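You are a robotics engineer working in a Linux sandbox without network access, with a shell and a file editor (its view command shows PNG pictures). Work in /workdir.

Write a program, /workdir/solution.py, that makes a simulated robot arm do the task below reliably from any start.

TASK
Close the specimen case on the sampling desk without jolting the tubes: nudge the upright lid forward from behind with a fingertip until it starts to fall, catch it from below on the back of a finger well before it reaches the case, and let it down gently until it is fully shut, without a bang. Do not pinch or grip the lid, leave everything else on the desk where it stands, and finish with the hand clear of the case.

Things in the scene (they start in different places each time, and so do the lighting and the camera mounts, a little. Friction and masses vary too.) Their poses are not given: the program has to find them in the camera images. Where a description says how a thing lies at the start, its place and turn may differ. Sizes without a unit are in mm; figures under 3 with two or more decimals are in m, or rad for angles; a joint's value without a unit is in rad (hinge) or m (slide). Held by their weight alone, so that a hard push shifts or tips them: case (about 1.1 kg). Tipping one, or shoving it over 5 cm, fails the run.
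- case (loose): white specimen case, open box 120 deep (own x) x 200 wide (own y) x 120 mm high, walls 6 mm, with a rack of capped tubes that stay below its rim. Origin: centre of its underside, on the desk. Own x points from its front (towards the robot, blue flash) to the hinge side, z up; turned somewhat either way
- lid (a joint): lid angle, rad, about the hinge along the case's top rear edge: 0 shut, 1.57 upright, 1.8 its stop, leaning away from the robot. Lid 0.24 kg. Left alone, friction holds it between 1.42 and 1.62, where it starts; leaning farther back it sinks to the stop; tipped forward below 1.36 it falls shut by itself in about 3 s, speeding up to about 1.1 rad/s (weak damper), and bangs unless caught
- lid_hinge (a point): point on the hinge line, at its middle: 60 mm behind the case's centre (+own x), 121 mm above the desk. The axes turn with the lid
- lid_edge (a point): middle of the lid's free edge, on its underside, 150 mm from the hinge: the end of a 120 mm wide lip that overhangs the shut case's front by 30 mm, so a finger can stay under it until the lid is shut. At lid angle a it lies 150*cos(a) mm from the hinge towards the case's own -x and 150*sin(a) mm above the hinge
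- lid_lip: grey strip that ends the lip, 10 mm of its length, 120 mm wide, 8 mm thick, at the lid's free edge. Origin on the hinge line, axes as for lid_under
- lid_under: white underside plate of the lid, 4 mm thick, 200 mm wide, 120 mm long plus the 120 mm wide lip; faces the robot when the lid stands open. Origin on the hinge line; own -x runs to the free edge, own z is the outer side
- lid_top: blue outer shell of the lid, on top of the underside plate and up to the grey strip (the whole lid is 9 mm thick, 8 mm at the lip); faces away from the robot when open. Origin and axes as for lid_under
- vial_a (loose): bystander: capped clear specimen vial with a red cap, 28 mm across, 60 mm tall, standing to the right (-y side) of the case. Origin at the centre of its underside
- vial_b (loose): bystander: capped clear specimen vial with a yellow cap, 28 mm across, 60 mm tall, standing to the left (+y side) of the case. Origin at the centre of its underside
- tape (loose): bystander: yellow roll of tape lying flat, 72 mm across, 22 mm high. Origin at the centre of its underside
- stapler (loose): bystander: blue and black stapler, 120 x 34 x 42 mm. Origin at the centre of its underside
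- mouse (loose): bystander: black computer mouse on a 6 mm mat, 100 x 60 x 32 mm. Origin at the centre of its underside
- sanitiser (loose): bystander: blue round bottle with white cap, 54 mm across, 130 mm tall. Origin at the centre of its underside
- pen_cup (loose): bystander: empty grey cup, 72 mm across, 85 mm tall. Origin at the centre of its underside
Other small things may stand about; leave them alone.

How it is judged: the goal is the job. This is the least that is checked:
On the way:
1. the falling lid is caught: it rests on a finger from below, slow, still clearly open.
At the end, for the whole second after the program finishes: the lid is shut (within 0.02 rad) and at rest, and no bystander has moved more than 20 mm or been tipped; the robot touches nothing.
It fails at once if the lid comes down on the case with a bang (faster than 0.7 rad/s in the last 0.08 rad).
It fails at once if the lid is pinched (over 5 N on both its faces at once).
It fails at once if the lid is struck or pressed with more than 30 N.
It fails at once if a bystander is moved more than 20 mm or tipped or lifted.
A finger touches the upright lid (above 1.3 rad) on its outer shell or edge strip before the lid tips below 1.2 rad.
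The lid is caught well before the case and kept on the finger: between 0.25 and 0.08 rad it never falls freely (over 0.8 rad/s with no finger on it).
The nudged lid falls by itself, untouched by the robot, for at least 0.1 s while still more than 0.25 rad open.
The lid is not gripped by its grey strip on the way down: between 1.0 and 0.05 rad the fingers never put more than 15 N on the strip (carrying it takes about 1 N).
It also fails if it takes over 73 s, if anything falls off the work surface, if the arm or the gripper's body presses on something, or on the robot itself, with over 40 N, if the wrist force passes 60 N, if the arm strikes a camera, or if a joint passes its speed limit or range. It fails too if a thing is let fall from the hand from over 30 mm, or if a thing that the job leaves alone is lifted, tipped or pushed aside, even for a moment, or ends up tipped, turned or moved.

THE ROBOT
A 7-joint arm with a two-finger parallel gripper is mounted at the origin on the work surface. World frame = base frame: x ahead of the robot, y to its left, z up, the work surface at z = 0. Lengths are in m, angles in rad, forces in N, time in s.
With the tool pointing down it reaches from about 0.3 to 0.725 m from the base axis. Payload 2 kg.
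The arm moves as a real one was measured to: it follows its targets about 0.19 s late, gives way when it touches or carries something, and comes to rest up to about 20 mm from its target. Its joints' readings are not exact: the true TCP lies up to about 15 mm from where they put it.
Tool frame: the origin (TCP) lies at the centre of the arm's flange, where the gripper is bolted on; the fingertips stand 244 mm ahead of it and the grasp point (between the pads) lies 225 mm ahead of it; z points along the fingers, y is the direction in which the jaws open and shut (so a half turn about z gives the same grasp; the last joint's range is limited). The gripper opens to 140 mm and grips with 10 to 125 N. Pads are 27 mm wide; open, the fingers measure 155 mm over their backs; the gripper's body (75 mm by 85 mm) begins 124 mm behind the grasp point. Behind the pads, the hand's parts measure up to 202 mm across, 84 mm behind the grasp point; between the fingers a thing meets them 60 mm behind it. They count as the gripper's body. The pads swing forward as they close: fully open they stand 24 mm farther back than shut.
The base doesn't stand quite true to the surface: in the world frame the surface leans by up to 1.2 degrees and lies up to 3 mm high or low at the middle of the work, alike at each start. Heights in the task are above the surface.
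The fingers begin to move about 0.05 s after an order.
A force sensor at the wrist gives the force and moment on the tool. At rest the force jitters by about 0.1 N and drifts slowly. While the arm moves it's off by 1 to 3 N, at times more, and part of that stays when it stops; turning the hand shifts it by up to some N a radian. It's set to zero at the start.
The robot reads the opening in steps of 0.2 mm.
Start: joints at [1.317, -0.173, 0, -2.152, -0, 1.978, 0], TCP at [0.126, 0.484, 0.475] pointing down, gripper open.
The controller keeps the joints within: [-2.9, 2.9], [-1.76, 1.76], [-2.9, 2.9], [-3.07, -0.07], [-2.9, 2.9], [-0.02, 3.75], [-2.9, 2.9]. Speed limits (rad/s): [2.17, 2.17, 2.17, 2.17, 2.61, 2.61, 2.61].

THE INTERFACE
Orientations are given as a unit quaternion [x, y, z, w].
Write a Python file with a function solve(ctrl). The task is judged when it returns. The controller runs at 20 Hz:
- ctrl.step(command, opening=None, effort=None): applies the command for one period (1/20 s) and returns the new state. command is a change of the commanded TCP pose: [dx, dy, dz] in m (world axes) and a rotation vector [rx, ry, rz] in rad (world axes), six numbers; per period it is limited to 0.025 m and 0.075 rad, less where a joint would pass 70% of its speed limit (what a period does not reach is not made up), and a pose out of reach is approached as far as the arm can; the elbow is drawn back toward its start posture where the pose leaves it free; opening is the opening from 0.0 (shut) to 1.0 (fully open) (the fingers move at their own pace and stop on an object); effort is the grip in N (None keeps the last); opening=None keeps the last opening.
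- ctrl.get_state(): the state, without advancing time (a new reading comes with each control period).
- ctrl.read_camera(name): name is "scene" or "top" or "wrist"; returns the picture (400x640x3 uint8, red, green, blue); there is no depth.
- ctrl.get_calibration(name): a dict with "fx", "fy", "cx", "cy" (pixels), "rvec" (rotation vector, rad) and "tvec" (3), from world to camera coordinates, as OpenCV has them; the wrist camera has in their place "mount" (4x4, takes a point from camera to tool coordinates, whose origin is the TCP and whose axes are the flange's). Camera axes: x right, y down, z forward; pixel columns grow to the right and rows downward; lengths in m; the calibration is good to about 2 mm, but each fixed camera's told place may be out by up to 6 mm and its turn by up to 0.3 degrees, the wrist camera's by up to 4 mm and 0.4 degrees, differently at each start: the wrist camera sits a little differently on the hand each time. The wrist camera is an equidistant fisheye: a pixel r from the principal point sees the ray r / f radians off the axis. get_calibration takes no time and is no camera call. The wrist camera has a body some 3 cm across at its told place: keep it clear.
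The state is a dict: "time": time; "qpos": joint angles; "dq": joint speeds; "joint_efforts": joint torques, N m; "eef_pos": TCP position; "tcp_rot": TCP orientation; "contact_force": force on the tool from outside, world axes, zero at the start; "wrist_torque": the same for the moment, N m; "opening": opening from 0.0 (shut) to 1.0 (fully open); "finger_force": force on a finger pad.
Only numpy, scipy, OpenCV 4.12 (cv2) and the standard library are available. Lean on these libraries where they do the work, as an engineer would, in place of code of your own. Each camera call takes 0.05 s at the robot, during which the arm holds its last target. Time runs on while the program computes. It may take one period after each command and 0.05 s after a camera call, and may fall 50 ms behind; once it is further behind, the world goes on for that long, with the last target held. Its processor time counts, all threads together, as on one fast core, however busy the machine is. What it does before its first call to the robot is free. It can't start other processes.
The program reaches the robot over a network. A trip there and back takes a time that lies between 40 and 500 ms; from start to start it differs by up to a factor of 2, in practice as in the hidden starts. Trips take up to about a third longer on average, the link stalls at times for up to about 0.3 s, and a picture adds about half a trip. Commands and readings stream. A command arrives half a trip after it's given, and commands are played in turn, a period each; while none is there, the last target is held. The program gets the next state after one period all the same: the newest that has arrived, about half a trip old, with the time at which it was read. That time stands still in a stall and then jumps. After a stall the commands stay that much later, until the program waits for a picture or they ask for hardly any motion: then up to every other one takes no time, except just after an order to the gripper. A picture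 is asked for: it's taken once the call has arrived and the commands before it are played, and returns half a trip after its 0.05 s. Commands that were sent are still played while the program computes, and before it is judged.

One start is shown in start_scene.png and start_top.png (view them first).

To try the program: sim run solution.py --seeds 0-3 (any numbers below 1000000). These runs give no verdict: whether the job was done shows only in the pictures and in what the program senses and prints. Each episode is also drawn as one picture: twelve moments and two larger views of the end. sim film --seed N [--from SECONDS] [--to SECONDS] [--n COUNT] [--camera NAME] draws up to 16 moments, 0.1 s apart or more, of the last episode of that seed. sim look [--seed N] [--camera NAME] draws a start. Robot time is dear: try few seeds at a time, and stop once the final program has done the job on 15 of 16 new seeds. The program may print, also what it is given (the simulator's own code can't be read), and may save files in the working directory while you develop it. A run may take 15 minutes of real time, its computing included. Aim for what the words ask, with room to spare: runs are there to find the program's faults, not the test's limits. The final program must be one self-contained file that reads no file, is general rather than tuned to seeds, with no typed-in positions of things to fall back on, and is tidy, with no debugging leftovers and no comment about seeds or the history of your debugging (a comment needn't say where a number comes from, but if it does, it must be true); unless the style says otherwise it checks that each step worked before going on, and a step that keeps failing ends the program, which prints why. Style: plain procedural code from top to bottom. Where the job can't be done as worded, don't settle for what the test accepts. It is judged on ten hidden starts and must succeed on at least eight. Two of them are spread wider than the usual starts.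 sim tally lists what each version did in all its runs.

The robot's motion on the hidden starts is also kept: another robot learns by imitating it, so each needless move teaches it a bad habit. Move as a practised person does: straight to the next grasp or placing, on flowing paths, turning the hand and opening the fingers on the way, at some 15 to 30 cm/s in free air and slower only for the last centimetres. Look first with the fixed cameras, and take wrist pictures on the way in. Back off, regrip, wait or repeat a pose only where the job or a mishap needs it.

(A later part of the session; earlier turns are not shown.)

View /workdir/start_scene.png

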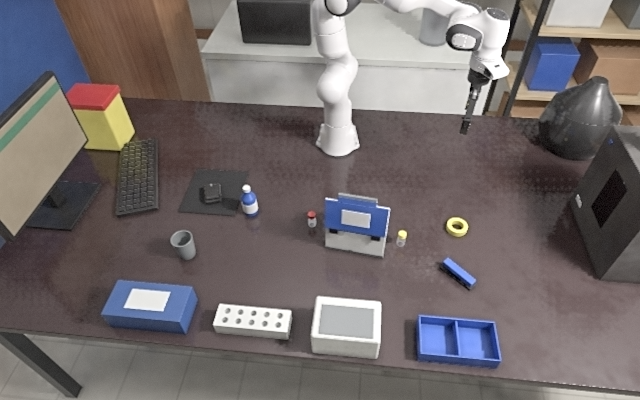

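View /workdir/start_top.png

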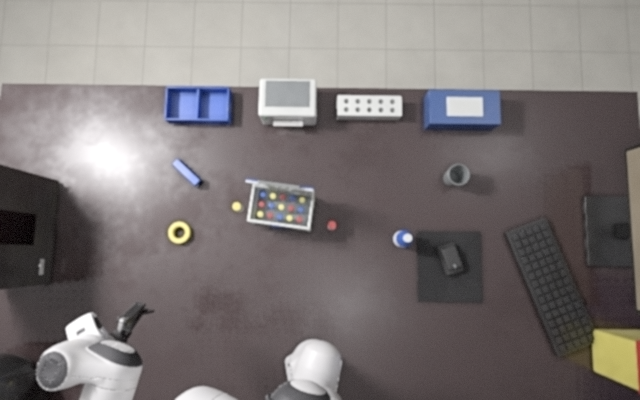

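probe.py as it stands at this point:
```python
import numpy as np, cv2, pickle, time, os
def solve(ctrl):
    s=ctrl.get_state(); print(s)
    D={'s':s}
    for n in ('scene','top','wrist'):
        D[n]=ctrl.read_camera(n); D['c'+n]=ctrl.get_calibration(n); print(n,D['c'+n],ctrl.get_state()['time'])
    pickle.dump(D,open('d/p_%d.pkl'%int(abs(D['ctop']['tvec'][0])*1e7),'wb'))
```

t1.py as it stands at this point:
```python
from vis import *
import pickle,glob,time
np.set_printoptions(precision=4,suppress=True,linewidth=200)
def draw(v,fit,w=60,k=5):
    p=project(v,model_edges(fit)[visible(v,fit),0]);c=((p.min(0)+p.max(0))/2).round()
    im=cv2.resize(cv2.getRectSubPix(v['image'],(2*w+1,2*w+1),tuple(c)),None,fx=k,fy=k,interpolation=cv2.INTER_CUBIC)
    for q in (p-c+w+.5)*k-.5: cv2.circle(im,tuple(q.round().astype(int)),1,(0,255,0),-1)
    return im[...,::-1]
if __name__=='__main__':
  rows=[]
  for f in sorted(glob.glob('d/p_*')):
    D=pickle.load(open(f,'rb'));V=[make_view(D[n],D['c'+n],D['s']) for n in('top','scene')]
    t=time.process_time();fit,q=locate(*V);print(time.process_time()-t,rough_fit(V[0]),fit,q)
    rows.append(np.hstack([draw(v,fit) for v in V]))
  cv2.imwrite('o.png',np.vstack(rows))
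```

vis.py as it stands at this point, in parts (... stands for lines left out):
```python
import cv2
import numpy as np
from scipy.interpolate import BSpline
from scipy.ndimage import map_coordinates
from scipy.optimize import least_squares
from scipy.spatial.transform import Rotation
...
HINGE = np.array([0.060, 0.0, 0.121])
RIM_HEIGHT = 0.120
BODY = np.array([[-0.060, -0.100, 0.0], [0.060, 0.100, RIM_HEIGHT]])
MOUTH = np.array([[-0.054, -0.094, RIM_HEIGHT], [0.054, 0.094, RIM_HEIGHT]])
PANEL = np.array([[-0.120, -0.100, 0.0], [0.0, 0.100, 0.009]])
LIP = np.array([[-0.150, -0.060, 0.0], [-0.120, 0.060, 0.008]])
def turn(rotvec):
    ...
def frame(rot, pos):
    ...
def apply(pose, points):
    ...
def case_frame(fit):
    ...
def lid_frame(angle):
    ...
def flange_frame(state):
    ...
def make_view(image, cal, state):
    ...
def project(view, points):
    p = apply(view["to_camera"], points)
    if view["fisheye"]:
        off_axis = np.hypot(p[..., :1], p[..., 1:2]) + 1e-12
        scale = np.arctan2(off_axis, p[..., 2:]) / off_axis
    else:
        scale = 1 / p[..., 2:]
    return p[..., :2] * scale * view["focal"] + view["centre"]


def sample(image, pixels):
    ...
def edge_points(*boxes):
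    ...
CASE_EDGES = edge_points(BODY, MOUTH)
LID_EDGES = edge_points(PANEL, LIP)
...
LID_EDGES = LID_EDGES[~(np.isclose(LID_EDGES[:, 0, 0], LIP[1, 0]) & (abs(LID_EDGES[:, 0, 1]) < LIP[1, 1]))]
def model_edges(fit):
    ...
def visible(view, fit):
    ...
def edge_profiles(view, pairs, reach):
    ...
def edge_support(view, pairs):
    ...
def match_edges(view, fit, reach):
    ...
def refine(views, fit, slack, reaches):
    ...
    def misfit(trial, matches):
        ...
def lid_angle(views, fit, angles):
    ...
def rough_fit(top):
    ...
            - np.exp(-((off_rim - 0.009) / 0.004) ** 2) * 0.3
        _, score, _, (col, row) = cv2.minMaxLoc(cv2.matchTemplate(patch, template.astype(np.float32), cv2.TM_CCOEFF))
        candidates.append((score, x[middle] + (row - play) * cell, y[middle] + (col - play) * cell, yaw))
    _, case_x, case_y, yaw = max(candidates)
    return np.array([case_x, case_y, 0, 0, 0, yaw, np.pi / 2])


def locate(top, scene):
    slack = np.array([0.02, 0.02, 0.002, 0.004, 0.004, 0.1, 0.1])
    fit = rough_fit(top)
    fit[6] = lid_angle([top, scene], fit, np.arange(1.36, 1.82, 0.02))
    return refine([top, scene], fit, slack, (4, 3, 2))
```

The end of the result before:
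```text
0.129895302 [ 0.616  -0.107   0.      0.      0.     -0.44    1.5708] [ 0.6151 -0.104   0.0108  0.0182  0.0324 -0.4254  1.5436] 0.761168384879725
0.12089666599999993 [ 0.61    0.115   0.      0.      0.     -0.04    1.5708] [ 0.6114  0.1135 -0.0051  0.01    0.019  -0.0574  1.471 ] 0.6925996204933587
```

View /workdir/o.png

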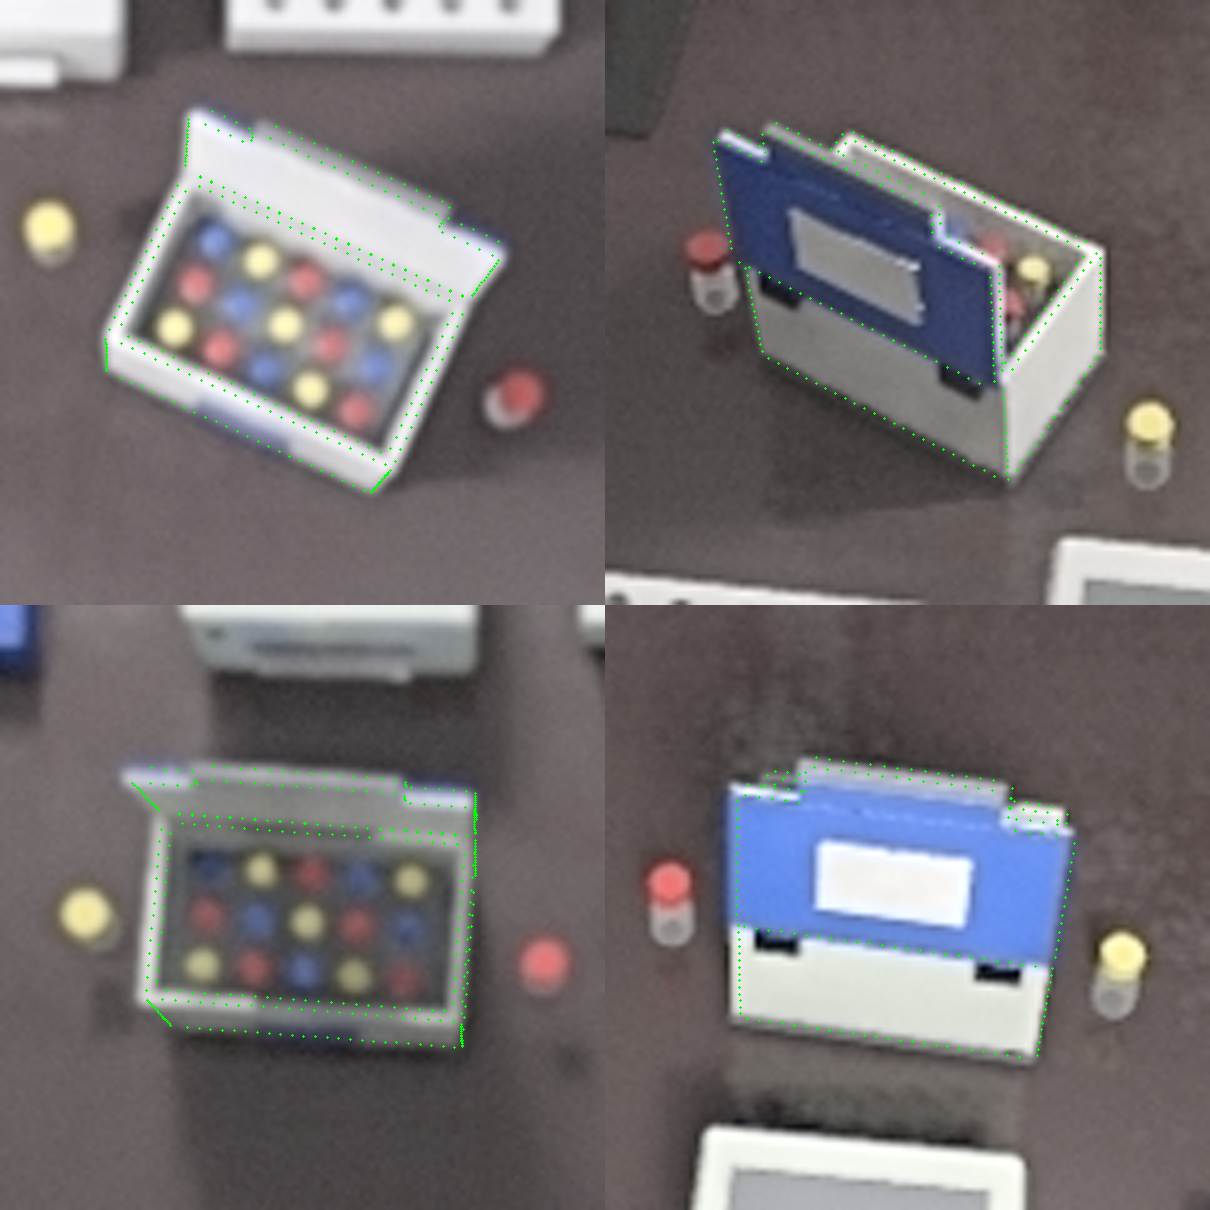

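```bash
cd /workdir; cat > mot0.py <<'E'

import pickle
from scipy.interpolate import CubicSpline
TIP=np.array([.0135,0,.244])
def pol(r,a,y): return HINGE+[-r*np.cos(a),y,r*np.sin(a)]
def hands(case):
    p=np.radians(24)
    for phi in np.radians(np.arange(36,86,2)):
        d=np.array([np.cos(p)*np.cos(phi),-np.cos(p)*np.sin(phi),-np.sin(p)])
        if np.linalg.norm(apply(case,[-.09,.035,.095]-.39*d)-[0,0,.333])>.40:break
    x=np.cross(turn([0,.52,0])[:,2],d);x/=np.linalg.norm(x)
    n=turn([0,.9,0])[:,2];x2=np.cross(n,d);x2/=np.linalg.norm(x2)
    return np.c_[x2,n,np.cross(x2,n)],np.c_[x,np.cross(d,x),d]
def solve(ctrl):
    L=[];P=[]
    def look(n):
        t=ctrl.get_state()['time'];im=ctrl.read_camera(n);P.append((n,im,ctrl.get_calibration(n),ctrl.get_state(),len(L)));return make_view(*P[-1][1:4])
    fit=rough_fit(look('top'));case=case_frame(fit);N,H=hands(case)
    cmd=flange_frame(ctrl.get_state())
    def move(way):
        loc=np.linalg.inv(case)@cmd
        ts=np.cumsum([0]+[w[0] for w in way])
        K=[np.r_[p,Rotation.from_matrix(R@N.T).as_rotvec()] for _,p,R in [(0,apply(loc,TIP),loc[:3,:3])]+way]
        S=CubicSpline(ts,K,bc_type='clamped')
        for t in np.linspace(0,ts[-1],round(ts[-1]*20)+1)[1:]:
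            k=S(t);R=turn(k[3:])@N;T=case@frame(R,k[:3]-R@TIP)
            dp=T[:3,3]-cmd[:3,3];dr=Rotation.from_matrix(T[:3,:3]@cmd[:3,:3].T).as_rotvec()
            f=1/max(1,np.linalg.norm(dp)/.024,np.linalg.norm(dr)/.07)
            s=ctrl.step(np.r_[dp,dr]*f,0.,20);cmd[:3,3]+=dp*f;cmd[:3,:3]=turn(dr*f)@cmd[:3,:3];L.append((cmd.copy(),s))
    def hold(t):
        for i in range(round(t*20)):L.append((cmd.copy(),ctrl.step(np.zeros(6))))
    up=np.array([0,0,.055])
    move([(2.8,pol(.21,1.7,.05),N)]);hold(.3);look('wrist');hold(1);look('wrist');look('scene')
    move([(.8,pol(.138,1.88,.035)+up,N)]);hold(1);look('wrist')
    move([(1.2,pol(.138,1.42,.035)+up,N),(.25,pol(.172,1.38,.05)+up,N),(.4,pol(.178,.85,.055)+up*.5,turn([0,.1,0])@H),(.35,pol(.128,.58,.045),H)]);hold(1);look('wrist');look('scene')
    move([(2.5,pol(.135,-.2,.045)-[.02,0,0],H)]);hold(1);look('wrist');look('scene')
    move([(.8,pol(.135,-.2,.045)-[.06,-.03,-.01],H)]);hold(.5);look('wrist')
    pickle.dump((L,P,fit),open('d/r_%d.pkl'%int(abs(P[0][2]['tvec'][0])*1e7),'wb'))
E
cat vis.py mot0.py > probe.py; sim run probe.py --seeds 0-1
cat > t2.py <<'E'
from vis import *
import pickle,glob
np.set_printoptions(precision=1,suppress=True,linewidth=200)
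TIP=np.array([.0135,0,.244]);rows=[]
for f in sorted(glob.glob('d/r_*')):
    L,P,fit=pickle.load(open(f,'rb'));I=np.linalg.inv(case_frame(fit));print(f)
    for i,(c,s) in enumerate(L):
        if i%6==0 or 136<i<172 and i%2==0:
            a=apply(I@c,TIP)*1e3;b=apply(I@flange_frame(s),TIP)*1e3
            print(i,round(s['time'],2),a,b,b-a,Rotation.from_matrix(I[:3,:3]@flange_frame(s)[:3,:3]@(I@c)[:3,:3].T).as_rotvec()*1e3,s['contact_force'])
    W=[p[1] for p in P if p[0]=='wrist'];rows+=[np.hstack(W[:3]),np.hstack(W[3:])]
cv2.imwrite('o.png',np.vstack(rows)[...,::-1])
E
python3 t2.py; python3 -c "import matplotlib"
```

View /workdir/o.png

```text
seed 0: ran (17.59 s, 0.06 s of it while the program computed)
  peaks (forces smoothed over 0.04 s; joint_speed as a share of its limit): {'wrist_N': 3.56, 'joint_speed': 0.65}
seed 1: ran (17.99 s, 0.06 s of it while the program computed)
  peaks (forces smoothed over 0.04 s; joint_speed as a share of its limit): {'wrist_N': 3.55, 'joint_speed': 0.66}
seed 0 drawn, picture: /workdir/pics/film_4_0.png
seed 1 drawn, picture: /workdir/pics/film_4_1.png
2 run
d/r_201955.pkl
0 0.28 [-697.1  338.2  229.3] [-697.8  338.4  229.2] [-0.7  0.3 -0.1] [0.5 0.7 0.3] [ 0.  -0.2  0. ]
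6 0.58 [-664.1  326.   233.5] [-697.7  338.5  229.2] [-33.6  12.4  -4.3] [22.2 30.3 15.8] [-0.5  0.2 -0.5]
12 0.88 [-590.6  299.   242.9] [-674.   334.5  228.2] [-83.4  35.5 -14.7] [54.1 76.3 26.5] [-1.4  0.4 -0.8]
18 1.18 [-488.1  261.3  255.9] [-598.   311.6  237.1] [-109.9   50.2  -18.9] [74.1 99.  34.4] [-0.1  0.4 -0.4]
24 1.48 [-368.2  217.3  271.2] [-492.8  273.8  251.8] [-124.6   56.5  -19.5] [ 92.9 112.9  43.9] [0.  0.6 0. ]
30 1.78 [-242.6  171.1  287.2] [-372.8  225.7  263.1] [-130.2   54.6  -24.2] [106.5 117.2  52. ] [-1.1  0.7 -1.3]
36 2.08 [-122.7  127.1  302.5] [-252.1  170.8  281.7] [-129.4   43.7  -20.9] [112.6 113.6  53.4] [ 0.2 -0.4 -0.8]
42 2.38 [-20.2  89.4 315.6] [-138.3  122.6  297.8] [-118.1   33.2  -17.8] [ 95.9 102.   40.1] [ 0.2 -0.8 -1.6]
48 2.68 [ 53.3  62.4 325. ] [-37.6  85.3 308.2] [-91.   22.9 -16.7] [77.9 78.6 24.8] [ 0.9 -1.  -1.9]
54 2.98 [ 86.3  50.3 329.2] [ 36.1  58.9 315.6] [-50.2   8.6 -13.6] [50.1 44.3  2.2] [ 1.3 -1.6 -1.1]
60 3.28 [ 87.1  50.  329.2] [ 72.3  48.  318.4] [-14.8  -2.  -10.9] [ 23.8  14.5 -17.7] [ 1.5 -1.4 -1.2]
66 3.82 [ 87.1  50.  329.2] [ 77.5  49.8 320.9] [-9.5 -0.2 -8.4] [ 21.9   6.5 -17.7] [ 0.9 -0.8 -1.6]
72 4.12 [ 87.1  50.  329.2] [ 77.8  49.8 320.9] [-9.3 -0.2 -8.3] [ 20.7   6.2 -16.7] [ 0.8 -1.  -1.5]
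78 4.42 [ 87.1  50.  329.2] [ 78.2  50.  320.7] [-8.8 -0.  -8.5] [ 20.4   6.4 -15.2] [ 0.8 -0.7 -1.6]
84 5.18 [ 88.4  48.6 327.2] [ 78.9  50.4 320.5] [-9.5  1.7 -6.7] [ 20.5   6.7 -13.2] [ 0.8 -0.9 -1.6]
90 5.48 [ 95.9  41.1 316.3] [ 79.5  48.9 320.1] [-16.4   7.8   3.7] [ 19.7   7.2 -14.7] [ 0.8 -0.8 -1.2]
96 5.78 [101.8  35.2 307.7] [ 86.9  41.  312.6] [-14.9   5.8   4.9] [ 15.7   8.  -19.7] [ 1.1 -1.2 -1. ]
102 6.08 [102.   35.  307.5] [ 94.9  34.4 303.4] [-7.1 -0.6 -4. ] [ 11.5   9.2 -20.8] [ 1.2 -0.6 -1.9]
108 6.38 [102.   35.  307.5] [ 95.2  35.  302.4] [-6.8  0.  -5.1] [ 10.7  10.  -18.5] [ 1.2 -0.7 -1.4]
114 6.68 [102.   35.  307.5] [ 95.4  35.3 302.1] [-6.6  0.3 -5.4] [ 10.3  10.5 -17.3] [ 1.3 -0.8 -1.4]
120 7.22 [ 99.5  34.1 305.3] [ 95.6  35.3 301.6] [-3.9  1.2 -3.7] [  9.8  13.4 -16.5] [ 0.8 -0.7 -1.3]
126 7.52 [ 83.5  29.4 294.1] [ 95.7  35.1 301.4] [12.2  5.7  7.3] [  3.7  25.5 -15.1] [ 1.4 -0.8 -0.8]
132 7.82 [ 61.3  25.6 285.9] [ 88.6  31.2 288.1] [27.3  5.5  2.2] [-13.4  32.9 -10.6] [ 1.6 -0.9 -1.5]
138 8.12 [ 43.4  28.9 295.9] [ 71.6  30.2 285.7] [ 28.2   1.3 -10.3] [-9.4  7.2 -1.3] [ 1.5 -0.7  0.6]
140 8.22 [ 40.2  32.6 305.9] [ 64.3  30.3 285.2] [ 24.1  -2.3 -20.7] [-4.4 -0.9  2.7] [ 0.6 -1.3 -0.1]
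142 8.32 [ 38.8  37.9 320. ] [ 58.1  31.1 285.1] [ 19.3  -6.8 -34.8] [  1.4 -10.1   8.9] [ 0.7 -1.6 -1.6]
144 8.42 [ 36.5  44.2 335.1] [ 53.8  33.3 288.7] [ 17.3 -10.9 -46.4] [  5.5 -18.1  12.9] [ 0.8 -1.4 -1.7]
146 8.52 [ 27.4  50.  344.9] [ 49.5  35.4 296.3] [ 22.1 -14.6 -48.6] [ 5.2 -5.7  8.6] [ 0.4 -0.9 -2.5]
148 8.62 [  7.7  54.2 344. ] [ 45.4  38.6 308.3] [ 37.7 -15.5 -35.7] [ 1.9 46.4 -3.1] [ 0.8 -2.2 -2.6]
150 8.72 [-17.7  56.4 332.5] [ 42.3  44.1 323.5] [ 60.1 -12.3  -9. ] [ -2.5 121.5 -13.7] [ 2.1 -1.9 -0.1]
152 8.82 [-40.7  56.7 312.6] [ 35.2  52.2 334.1] [75.9 -4.5 21.5] [ -4.3 196.7 -16.6] [ 2.2 -1.6 -0.7]
154 8.92 [-56.4  55.2 284.7] [ 22.6  61.1 338.1] [78.9  6.  53.4] [ -5.7 239.4 -17.6] [ 2.9 -2.   2.1]
156 9.02 [-60.   51.8 248.4] [  2.5  67.5 331.6] [62.5 15.7 83.2] [ -7.9 235.1 -20.5] [ 2.4 -1.2  1.7]
158 9.12 [-54.5  48.  214.9] [-22.8  69.6 313.6] [31.7 21.7 98.7] [-11.4 194.9 -21. ] [ 0.9 -0.5  1.6]
160 9.22 [-48.2  45.4 194.2] [-44.7  67.2 286.4] [ 3.5 21.8 92.2] [-15.4 134.3 -16.4] [-0.7 -0.3 -0.4]
162 9.32 [-47.1  45.  191.1] [-56.8  61.  251.8] [-9.8 16.  60.6] [-15.   76.5  -5.4] [-0.4  0.6 -1.8]
164 9.42 [-47.1  45.  191.1] [-60.4  51.4 218.3] [-13.3   6.4  27.1] [-16.   42.1   0.3] [-0.3 -1.5 -2.4]
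166 9.52 [-47.1  45.  191.1] [-59.   44.1 194.1] [-11.9  -0.9   3. ] [-19.1  28.5  -1.6] [ 0.1 -1.7 -4. ]
168 9.62 [-47.1  45.  191.1] [-56.7  40.4 183.1] [-9.7 -4.6 -8.1] [-21.9  25.4  -5.7] [ 2.  -1.8 -2.6]
170 9.72 [-47.1  45.  191.1] [-55.8  39.6 181.6] [-8.8 -5.4 -9.6] [-21.4  24.   -7. ] [ 0.7 -2.  -1.1]
174 9.92 [-47.1  45.  191.1] [-53.8  42.  184.3] [-6.8 -3.  -6.9] [-16.1  19.6  -7. ] [ 1.4 -1.1 -0.5]
180 10.22 [-47.1  45.  191.1] [-53.5  42.4 184.7] [-6.4 -2.6 -6.4] [-15.3  18.9  -6.9] [ 1.2 -1.5 -0.7]
186 10.98 [-48.3  45.  188.4] [-53.5  42.4 184.7] [-5.2 -2.6 -3.7] [-15.2  18.9  -6.9] [ 1.4 -1.4 -0.6]
192 11.28 [-52.7  45.  179.1] [-53.5  42.5 184.6] [-0.8 -2.5  5.5] [-14.8  18.9  -6.8] [ 1.2 -1.6 -0.8]
198 11.58 [-59.2  45.  165.1] [-54.8  42.4 180.5] [ 4.4 -2.6 15.4] [-9.2 19.1 -8.4] [ 1.6 -1.1 -0.7]
204 11.88 [-67.   45.  148.5] [-60.9  41.  165.7] [ 6.  -4.  17.2] [ -8.3  21.2 -11. ] [ 1.5 -1.6 -1. ]
210 12.18 [-75.1  45.  131.1] [-68.2  40.4 148.8] [ 6.9 -4.6 17.7] [ -8.2  21.8 -12. ] [ 1.6 -1.1 -1. ]
216 12.48 [-82.5  45.  115.1] [-76.3  40.5 131.8] [ 6.2 -4.5 16.6] [ -8.6  21.2 -12. ] [ 1.8 -0.8 -0.5]
222 12.78 [-88.4  45.  102.5] [-83.8  40.8 115.9] [ 4.6 -4.2 13.4] [ -9.2  20.5 -11.9] [ 1.5 -0.8 -0.7]
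228 13.08 [-91.8  45.   95.2] [-90.   41.3 103.2] [ 1.8 -3.7  8. ] [ -9.8  19.8 -11.6] [ 1.9 -1.  -0.4]
234 13.38 [-92.3  45.   94.2] [-93.9  42.3  95.7] [-1.6 -2.7  1.5] [-10.5  19.1 -10.6] [ 1.3 -1.2 -1.1]
240 13.68 [-92.3  45.   94.2] [-94.7  43.1  94.4] [-2.4 -1.9  0.2] [-10.8  18.3  -9.1] [ 1.2 -1.  -0.9]
246 13.98 [-92.3  45.   94.2] [-94.3  43.1  94.6] [-2.  -1.9  0.5] [-10.6  17.5  -8.6] [ 1.1 -1.1 -0.6]
252 14.75 [-92.8  45.3  94.3] [-93.7  43.7  95.2] [-1.  -1.7  0.9] [-10.3  15.9  -6.8] [ 1.  -1.3 -0.8]
258 15.05 [-108.6   57.2   98.2] [-94.   44.4  95.2] [ 14.6 -12.8  -3. ] [-10.4  15.9  -5.4] [ 1.2 -1.8 -0.5]
264 15.35 [-128.6   72.2  103.3] [-103.8   58.4   93.3] [ 24.8 -13.9  -9.9] [-4.5 19.7 13.4] [ 1.8 -1.8 -1.4]
270 15.65 [-132.3   75.   104.2] [-125.4   74.3   91.3] [  6.9  -0.7 -12.9] [-2.6 26.1 21.8] [ 1.9 -1.2 -1.4]
276 15.95 [-132.3   75.   104.2] [-130.5   78.2   92.7] [  1.8   3.2 -11.5] [-3.4 24.3 24.6] [ 1.3 -0.7 -1. ]
d/r_331927.pkl
0 0.31 [-495.6  361.6  229.3] [-496.1  361.9  229.2] [-0.5  0.3 -0.1] [ 0.6  0.5 -0. ] [ 0.   0.2 -0.1]
6 0.61 [-471.1  348.5  233.5] [-496.1  361.9  229.2] [-25.   13.4  -4.3] [27.6 25.1  0. ] [-0.1  0.1 -0.6]
12 0.91 [-416.4  319.3  242.9] [-481.4  356.5  228.7] [-65.   37.2 -14.2] [ 79.1  64.8 -10.2] [-0.7  1.3 -0.3]
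18 1.21 [-340.3  278.5  256. ] [-428.4  328.2  232.4] [-88.1  49.6 -23.5] [107.2  86.9 -14.1] [-0.4  0.7 -0.7]
24 1.51 [-251.2  230.9  271.2] [-353.6  286.9  247.7] [-102.3   56.   -23.5] [132.4  98.3 -11.7] [-0.6  0.8  0.4]
30 1.81 [-157.8  181.   287.2] [-266.5  238.3  264.7] [-108.7   57.3  -22.6] [147.3 100.   -7.1] [-1.1  1.5  1.2]
36 2.11 [-68.8 133.3 302.5] [-174.2  187.9  279.3] [-105.4   54.5  -23.2] [143.   95.5  -4.3] [-0.8  1.3  0.5]
42 2.41 [  7.4  92.6 315.6] [-89.4 134.6 295.4] [-96.7  42.  -20.2] [114.9  89.5 -14.2] [-0.7  0.7  1.2]
48 2.71 [ 62.   63.4 325. ] [-13.3  93.1 307.7] [-75.3  29.7 -17.3] [ 90.   68.9 -16.4] [-0.5  0.5  1.2]
54 3.01 [ 86.5  50.3 329.2] [ 43.5  63.2 315.6] [-43.   12.9 -13.5] [ 54.8  38.6 -18. ] [-1.2  1.4  0.8]
60 3.31 [ 87.1  50.  329.2] [ 72.3  49.4 319.2] [-14.8  -0.6 -10. ] [ 23.8  12.8 -20.3] [-0.7  1.4  0.6]
66 3.88 [ 87.1  50.  329.2] [ 76.2  49.8 320.9] [-10.9  -0.2  -8.3] [ 20.9   8.1 -19.7] [-0.7  1.6  0.5]
72 4.18 [ 87.1  50.  329.2] [ 76.3  49.7 321.1] [-10.8  -0.3  -8.2] [ 20.4   7.8 -19.5] [-0.9  1.7  0.4]
78 4.48 [ 87.1  50.  329.2] [ 76.4  49.6 321.2] [-10.6  -0.4  -8. ] [ 19.7   7.3 -19.3] [-1.1  1.8  0.4]
84 5.33 [ 88.4  48.6 327.2] [ 76.7  49.1 321.3] [-11.7   0.5  -6. ] [ 19.2   7.1 -19.3] [-1.2  1.8  0.5]
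90 5.63 [ 95.9  41.1 316.3] [ 77.3  48.1 320.8] [-18.6   7.    4.4] [ 18.6   7.3 -20.2] [-1.3  1.9  1. ]
96 5.93 [101.8  35.2 307.7] [ 85.4  42.  312.8] [-16.5   6.8   5.1] [ 17.3   7.3 -20.7] [-1.1  1.7  0.9]
102 6.23 [102.   35.  307.5] [ 93.5  35.3 302.9] [-8.5  0.3 -4.5] [ 14.1   9.2 -21. ] [-1.   1.7  0.5]
108 6.53 [102.   35.  307.5] [ 94.4  34.7 301.8] [-7.6 -0.3 -5.7] [ 13.5   9.4 -20.7] [-1.3  1.7  0.6]
114 6.83 [102.   35.  307.5] [ 94.4  34.7 301.9] [-7.5 -0.3 -5.6] [ 13.1   9.1 -20.4] [-1.2  1.6  0.8]
120 7.41 [ 99.5  34.1 305.3] [ 94.5  35.  301.8] [-5.   0.9 -3.5] [ 12.6  11.5 -19.7] [-1.1  1.4  1. ]
126 7.71 [ 83.5  29.4 294.1] [ 94.7  34.9 301.9] [11.2  5.5  7.9] [  8.5  23.2 -19.2] [-0.7  1.6  1.5]
132 8.01 [ 61.3  25.6 285.9] [ 89.3  31.7 289.2] [28.   6.   3.3] [-10.8  35.  -10.7] [-0.5  1.8  1.1]
138 8.31 [ 43.4  28.9 295.9] [ 71.4  28.8 281.3] [ 27.9  -0.  -14.6] [-10.1  14.9  -5.6] [-0.6  2.1  1.5]
140 8.41 [ 40.2  32.6 305.9] [ 63.8  29.3 280.6] [ 23.7  -3.3 -25.3] [-4.8  6.4 -1.9] [-0.4  1.5  0.7]
142 8.51 [ 38.8  37.9 320. ] [ 57.5  30.4 281.1] [ 18.7  -7.5 -38.9] [ 1.2 -4.5  4.3] [-1.   1.   0.3]
144 8.61 [ 36.5  44.2 335.1] [ 53.6  33.1 285.2] [ 17.1 -11.1 -49.8] [  7.5 -14.5  10.6] [-1.2  1.8 -0.3]
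146 8.71 [ 27.4  50.  344.9] [ 49.9  35.3 293.3] [ 22.5 -14.7 -51.6] [ 8.5 -3.9  7.6] [-1.   1.  -0.2]
148 8.81 [  7.7  54.2 344. ] [ 45.9  37.7 304.8] [ 38.3 -16.5 -39.2] [ 4.  46.2 -3.1] [-0.9  0.8 -0. ]
150 8.91 [-17.7  56.4 332.5] [ 42.8  42.5 319.6] [ 60.6 -13.8 -12.8] [ -1.4 124.2 -14. ] [-1.   0.7  0.4]
152 9.01 [-40.7  56.7 312.6] [ 37.7  49.8 332.3] [78.4 -6.8 19.8] [ -4.6 197.9 -18.9] [0.4 0.7 1.1]
154 9.11 [-56.4  55.2 284.7] [ 26.4  59.2 337.6] [82.8  4.  52.9] [ -5.2 252.2 -18. ] [1.  0.8 3.6]
156 9.21 [-60.   51.8 248.4] [  8.4  66.1 334.1] [68.4 14.3 85.7] [ -6.8 253.8 -20. ] [0.8 1.9 4.5]
158 9.31 [-54.5  48.  214.9] [-16.2  68.9 319. ] [ 38.3  20.9 104.1] [-10.4 215.1 -21.6] [-0.9  2.6  2.8]
160 9.41 [-48.2  45.4 194.2] [-39.6  67.4 294.3] [  8.6  22.  100.1] [-14.9 152.8 -18.2] [-3.3  3.1  1.6]
162 9.51 [-47.1  45.  191.1] [-54.1  62.3 261.1] [-7.1 17.3 70. ] [-15.6  88.6  -7.3] [-4.2  2.6  0.3]
164 9.61 [-47.1  45.  191.1] [-59.9  53.  226.6] [-12.8   8.   35.5] [-15.9  47.6   0.3] [-3.8  1.1 -0.7]
166 9.71 [-47.1  45.  191.1] [-59.9  45.2 199.5] [-12.8   0.2   8.4] [-18.   29.9   0.1] [-2.4  1.  -1.6]
168 9.81 [-47.1  45.  191.1] [-57.7  41.  185.1] [-10.7  -4.   -6.1] [-20.7  26.2  -4.5] [-1.3  0.8 -0.7]
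170 9.91 [-47.1  45.  191.1] [-56.7  39.5 181.5] [-9.7 -5.5 -9.7] [-20.9  25.   -6.7] [-1.9  1.1 -0.6]
174 10.11 [-47.1  45.  191.1] [-54.4  42.  184.4] [-7.4 -3.  -6.7] [-15.5  20.1  -6.7] [-1.7  1.5  1.1]
180 10.41 [-47.1  45.  191.1] [-53.9  42.6 185.1] [-6.8 -2.4 -6. ] [-14.2  18.9  -6.6] [-1.4  1.3  0.8]
186 11.25 [-48.3  45.  188.4] [-53.9  42.6 185.1] [-5.6 -2.4 -3.3] [-14.2  18.9  -6.7] [-1.4  1.3  0.7]
192 11.55 [-52.7  45.  179.1] [-53.9  42.7 185. ] [-1.2 -2.3  5.8] [-13.7  19.1  -6.4] [-1.7  0.8  0.1]
198 11.85 [-59.2  45.  165.1] [-55.7  42.5 179.7] [ 3.5 -2.5 14.6] [-7.9 21.1 -7.9] [-2.5  1.5  1.1]
204 12.15 [-67.   45.  148.5] [-60.8  41.9 165.3] [ 6.2 -3.1 16.8] [-4.6 24.6 -9.1] [-1.4  1.9  0.1]
210 12.45 [-75.1  45.  131.1] [-68.1  40.9 148.6] [ 7.  -4.1 17.5] [ -6.   24.3 -11. ] [-1.6  1.5  0.7]
216 12.75 [-82.5  45.  115.1] [-76.2  40.5 131.7] [ 6.3 -4.5 16.5] [ -7.2  23.5 -11.8] [-2.2  1.1  0.6]
222 13.05 [-88.4  45.  102.5] [-83.5  41.1 116.5] [ 4.9 -3.9 14. ] [ -7.6  21.7 -11. ] [-1.9  1.6  1.2]
228 13.35 [-91.8  45.   95.2] [-89.9  41.9 103.7] [ 2.  -3.1  8.6] [ -8.   20.8 -10.3] [-1.3  1.5  0.9]
234 13.65 [-92.3  45.   94.2] [-94.2  43.   95.4] [-1.8 -2.   1.3] [-8.3 20.6 -9.2] [-1.4  1.5  0.5]
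240 13.95 [-92.3  45.   94.2] [-94.9  43.2  94. ] [-2.6 -1.8 -0.2] [-9.5 19.3 -8.8] [-1.7  1.7  0.5]
246 14.25 [-92.3  45.   94.2] [-94.5  42.9  94.7] [-2.1 -2.1  0.5] [-10.8  17.5  -8.7] [-1.6  1.7  0.8]
252 15.09 [-92.8  45.3  94.3] [-94.   43.3  95.2] [-1.2 -2.   0.9] [-11.   16.   -7.1] [-1.8  1.6  0.7]
258 15.39 [-108.6   57.2   98.2] [-94.1  43.7  95.2] [ 14.5 -13.5  -3. ] [-11.1  15.9  -6.3] [-1.5  1.3  0.6]
264 15.69 [-128.6   72.2  103.3] [-102.1   56.8   93.7] [ 26.5 -15.5  -9.6] [-5.6 18.7 11.3] [-1.4  1.4  0.2]
270 15.99 [-132.3   75.   104.2] [-123.6   74.1   91. ] [  8.7  -0.9 -13.2] [-1.6 27.3 19.2] [-2.2  1.2  0.7]
276 16.29 [-132.3   75.   104.2] [-129.9   79.5   92.7] [  2.5   4.5 -11.5] [-2.3 25.2 22.8] [-1.6  1.3  0.9]
Traceback (most recent call last):
  File "<string>", line 1, in <module>
    import matplotlib
ModuleNotFoundError: No module named 'matplotlib'
```

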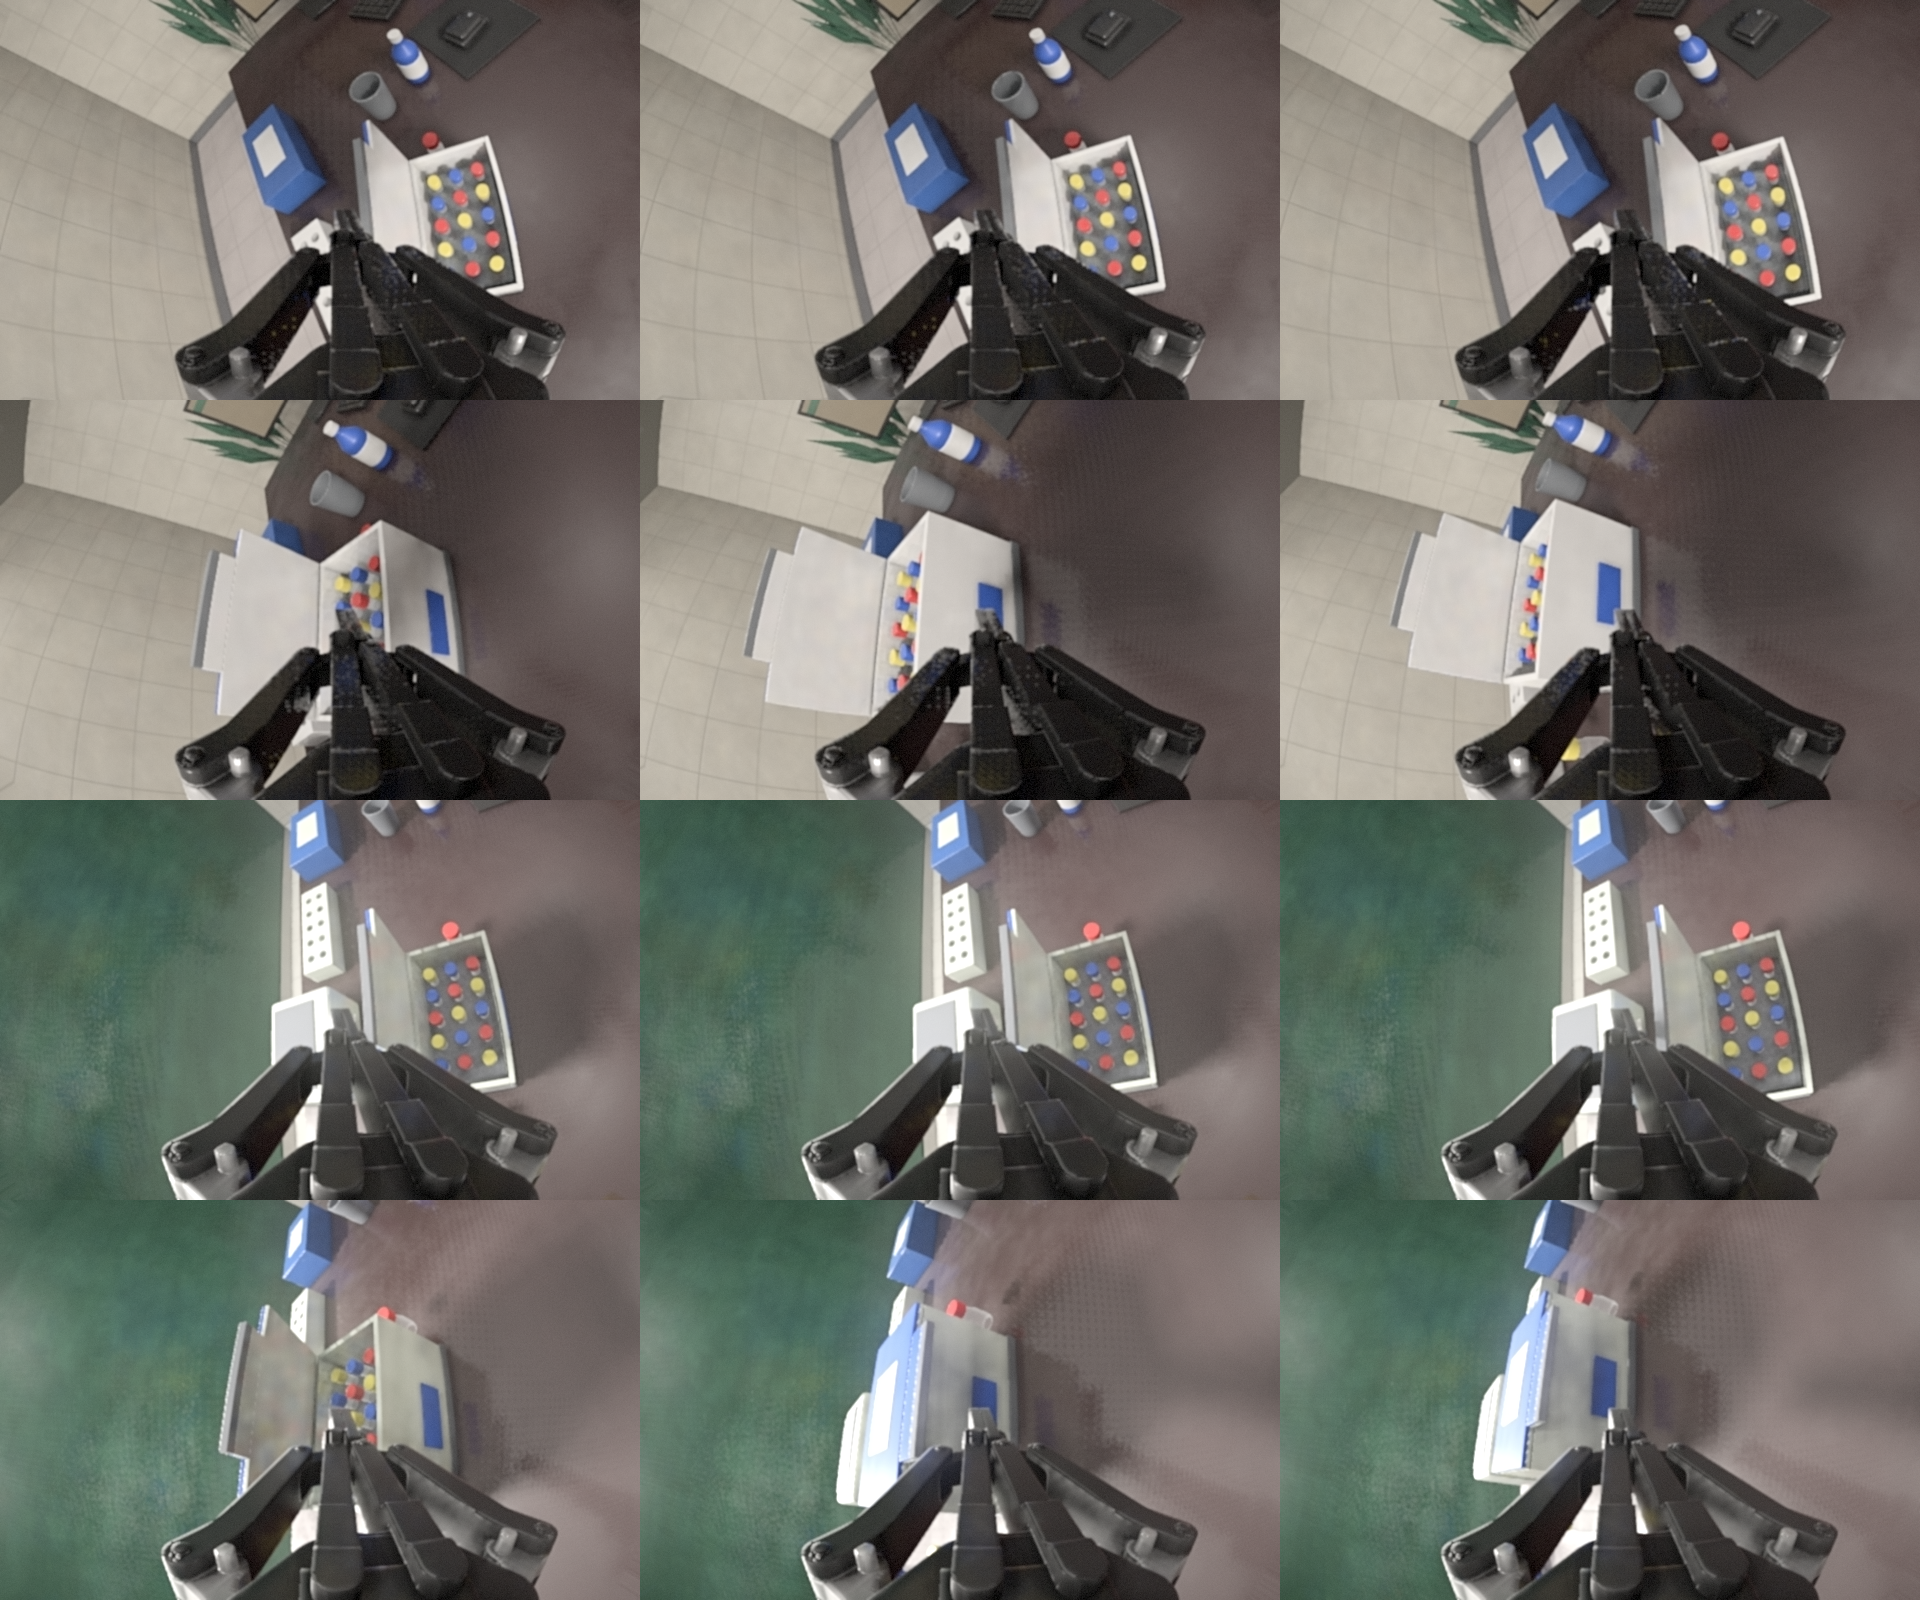

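```bash
cd /workdir; python3 - <<'E'
s=open('vis.py').read()
s=s.replace('''

def turn(''','''# The part of the wrist picture that the shut hand covers, with a margin.
HAND_OUTLINE = [(150, 400), (150, 345), (295, 235), (320, 232), (320, 198), (368, 198), (388, 234),
                (425, 236), (578, 318), (578, 400)]
HAND_MASK = cv2.fillPoly(np.zeros((400, 640), np.uint8), [np.int32(HAND_OUTLINE)], 1)


def turn(''',1)
s=s.replace('''    eye = np''','''    if view["fisheye"]:
        seen &= sample(HAND_MASK, pixels[None])[0] == 0
    eye = np''')
s=s[:s.index('def locate')]+'''
def wrist_fit(view, fit, play, angles):
    """Fit the case in a wrist picture, searching `play` metres round `fit` and the given lid angles."""
    edges = model_edges(fit)[:len(CASE_EDGES)][visible(view, fit)[:len(CASE_EDGES)]]
    across = np.arange(-play, play + 1e-6, 0.003)
    shifts = np.stack(np.meshgrid(across, across, [-play / 2, 0, play / 2]), -1).reshape(-1, 3) @ view["to_camera"][:3, :3]
    support = [edge_support(view, (edges + some[:, None, None]).reshape(-1, 2, 3)) for some in np.split(shifts, len(across))]
    fit = fit.copy()
    fit[:3] += shifts[np.reshape(support, (len(shifts), -1)).sum(1).argmax()]
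    fit[6] = lid_angle([view], fit, angles)
    return refine([view], fit, np.array([0.01, 0.01, 0.01, 0.01, 0.01, 0.02, 0.1]), (7, 4, 3, 2))
'''
open('vis.py','w').write(s)
E
cat > t3.py <<'E'
from t1 import *
rows=[]
for f in sorted(glob.glob('d/r_*')):
    L,P,fit0=pickle.load(open(f,'rb'));print(fit0);ims=[]
    t=np.array([s['time'] for c,s in L]);print([(i,round(d,2)) for i,d in enumerate(np.diff(t)) if abs(d-.05)>.01])
    for p in P:
        if p[0]!='wrist':continue
        v=make_view(*p[1:4]);t=time.process_time();fit,q=wrist_fit(v,fit0,.03,np.arange(1.36,1.8,.015) if len(ims)<3 else np.arange(0,1.8,.015));print(round(time.process_time()-t,2),fit,round(q,2),apply(case_frame(fit)@lid_frame(1.5),[-.15,.03,0]),apply(case_frame(fit),[-.06,.03,.12]))
        ims.append(draw(v,fit,160,2))
    print(project(v,apply(flange_frame(p[3]),[[-.0135,.0075,.244],[-.0135,-.0075,.244]])))
    rows+=[np.hstack(ims[:1]+ims[3:5])]
cv2.imwrite('o.png',np.vstack(rows))
E
OMP_NUM_THREADS=1 python3 t3.py
```

View /workdir/o.png

```text
[ 0.616  -0.107   0.      0.      0.     -0.44    1.5708]
[(61, np.float64(0.28)), (81, np.float64(0.52)), (117, np.float64(0.28)), (181, np.float64(0.52)), (251, np.float64(0.52))]
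0.1 [ 0.6299 -0.111   0.0201 -0.003   0.0031 -0.4297  1.52  ] 0.84 [ 0.6881 -0.1035  0.2906] [ 0.5882 -0.0584  0.1401]
0.1 [ 0.6284 -0.1108  0.0047  0.0274 -0.0056 -0.4262  1.5746] 0.83 [ 0.6843 -0.1113  0.2757] [ 0.5855 -0.062   0.1258]
0.09 [ 0.6274 -0.1138  0.0018 -0.0011 -0.0005 -0.4247  1.5562] 0.79 [ 0.6846 -0.1065  0.2725] [ 0.585  -0.0616  0.1218]
0.14 [ 0.638  -0.1185  0.0031  0.0344 -0.0247 -0.4005  1.4744] 0.72 [ 0.6884 -0.1195  0.2752] [ 0.5914 -0.0716  0.1237]
0.15 [ 0.6286 -0.099   0.011   0.0251 -0.0054 -0.4227  1.3493] 0.76 [ 0.6845 -0.0987  0.2821] [ 0.5856 -0.05    0.1321]
0.16 [ 0.6286 -0.0987  0.0105  0.024  -0.0076 -0.4221  1.3573] 0.81 [ 0.6839 -0.0981  0.2816] [ 0.5852 -0.0496  0.1314]
[[331.245  204.752 ]
 [351.2636 204.7237]]
[ 0.61    0.115   0.      0.      0.     -0.04    1.5708]
[(61, np.float64(0.33)), (81, np.float64(0.6)), (117, np.float64(0.33)), (181, np.float64(0.59)), (251, np.float64(0.59))]
0.1 [ 0.6313  0.1135  0.0216  0.025  -0.0259 -0.0616  1.4778] 0.89 [0.6754 0.1336 0.2941] [0.5701 0.1442 0.1409]
0.1 [ 0.6305  0.1128  0.0205  0.0235 -0.0235 -0.062   1.4781] 0.87 [0.6753 0.1333 0.2928] [0.5697 0.1436 0.1398]
0.09 [ 0.6292  0.1115  0.0195  0.0106 -0.0091 -0.068   1.4652] 0.81 [0.678  0.1352 0.2909] [0.5702 0.1443 0.1393]
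0.15 [ 0.633   0.1088  0.0079  0.0063 -0.0184 -0.0439  0.9787] 0.7 [0.6787 0.1349 0.2796] [0.5722 0.1407 0.1271]
0.15 [ 0.6301  0.1112  0.0208  0.0263 -0.0141 -0.0434  0.0714] 0.53 [0.6769 0.1319 0.2927] [0.5698 0.1406 0.1408]
0.16 [ 0.6055  0.1293  0.0258  0.0015  0.0327 -0.0829 -0.0056] 0.5 [0.666  0.1547 0.2946] [0.5521 0.164  0.1477]
[[331.2476 204.7535]
 [351.2665 204.7252]]
```

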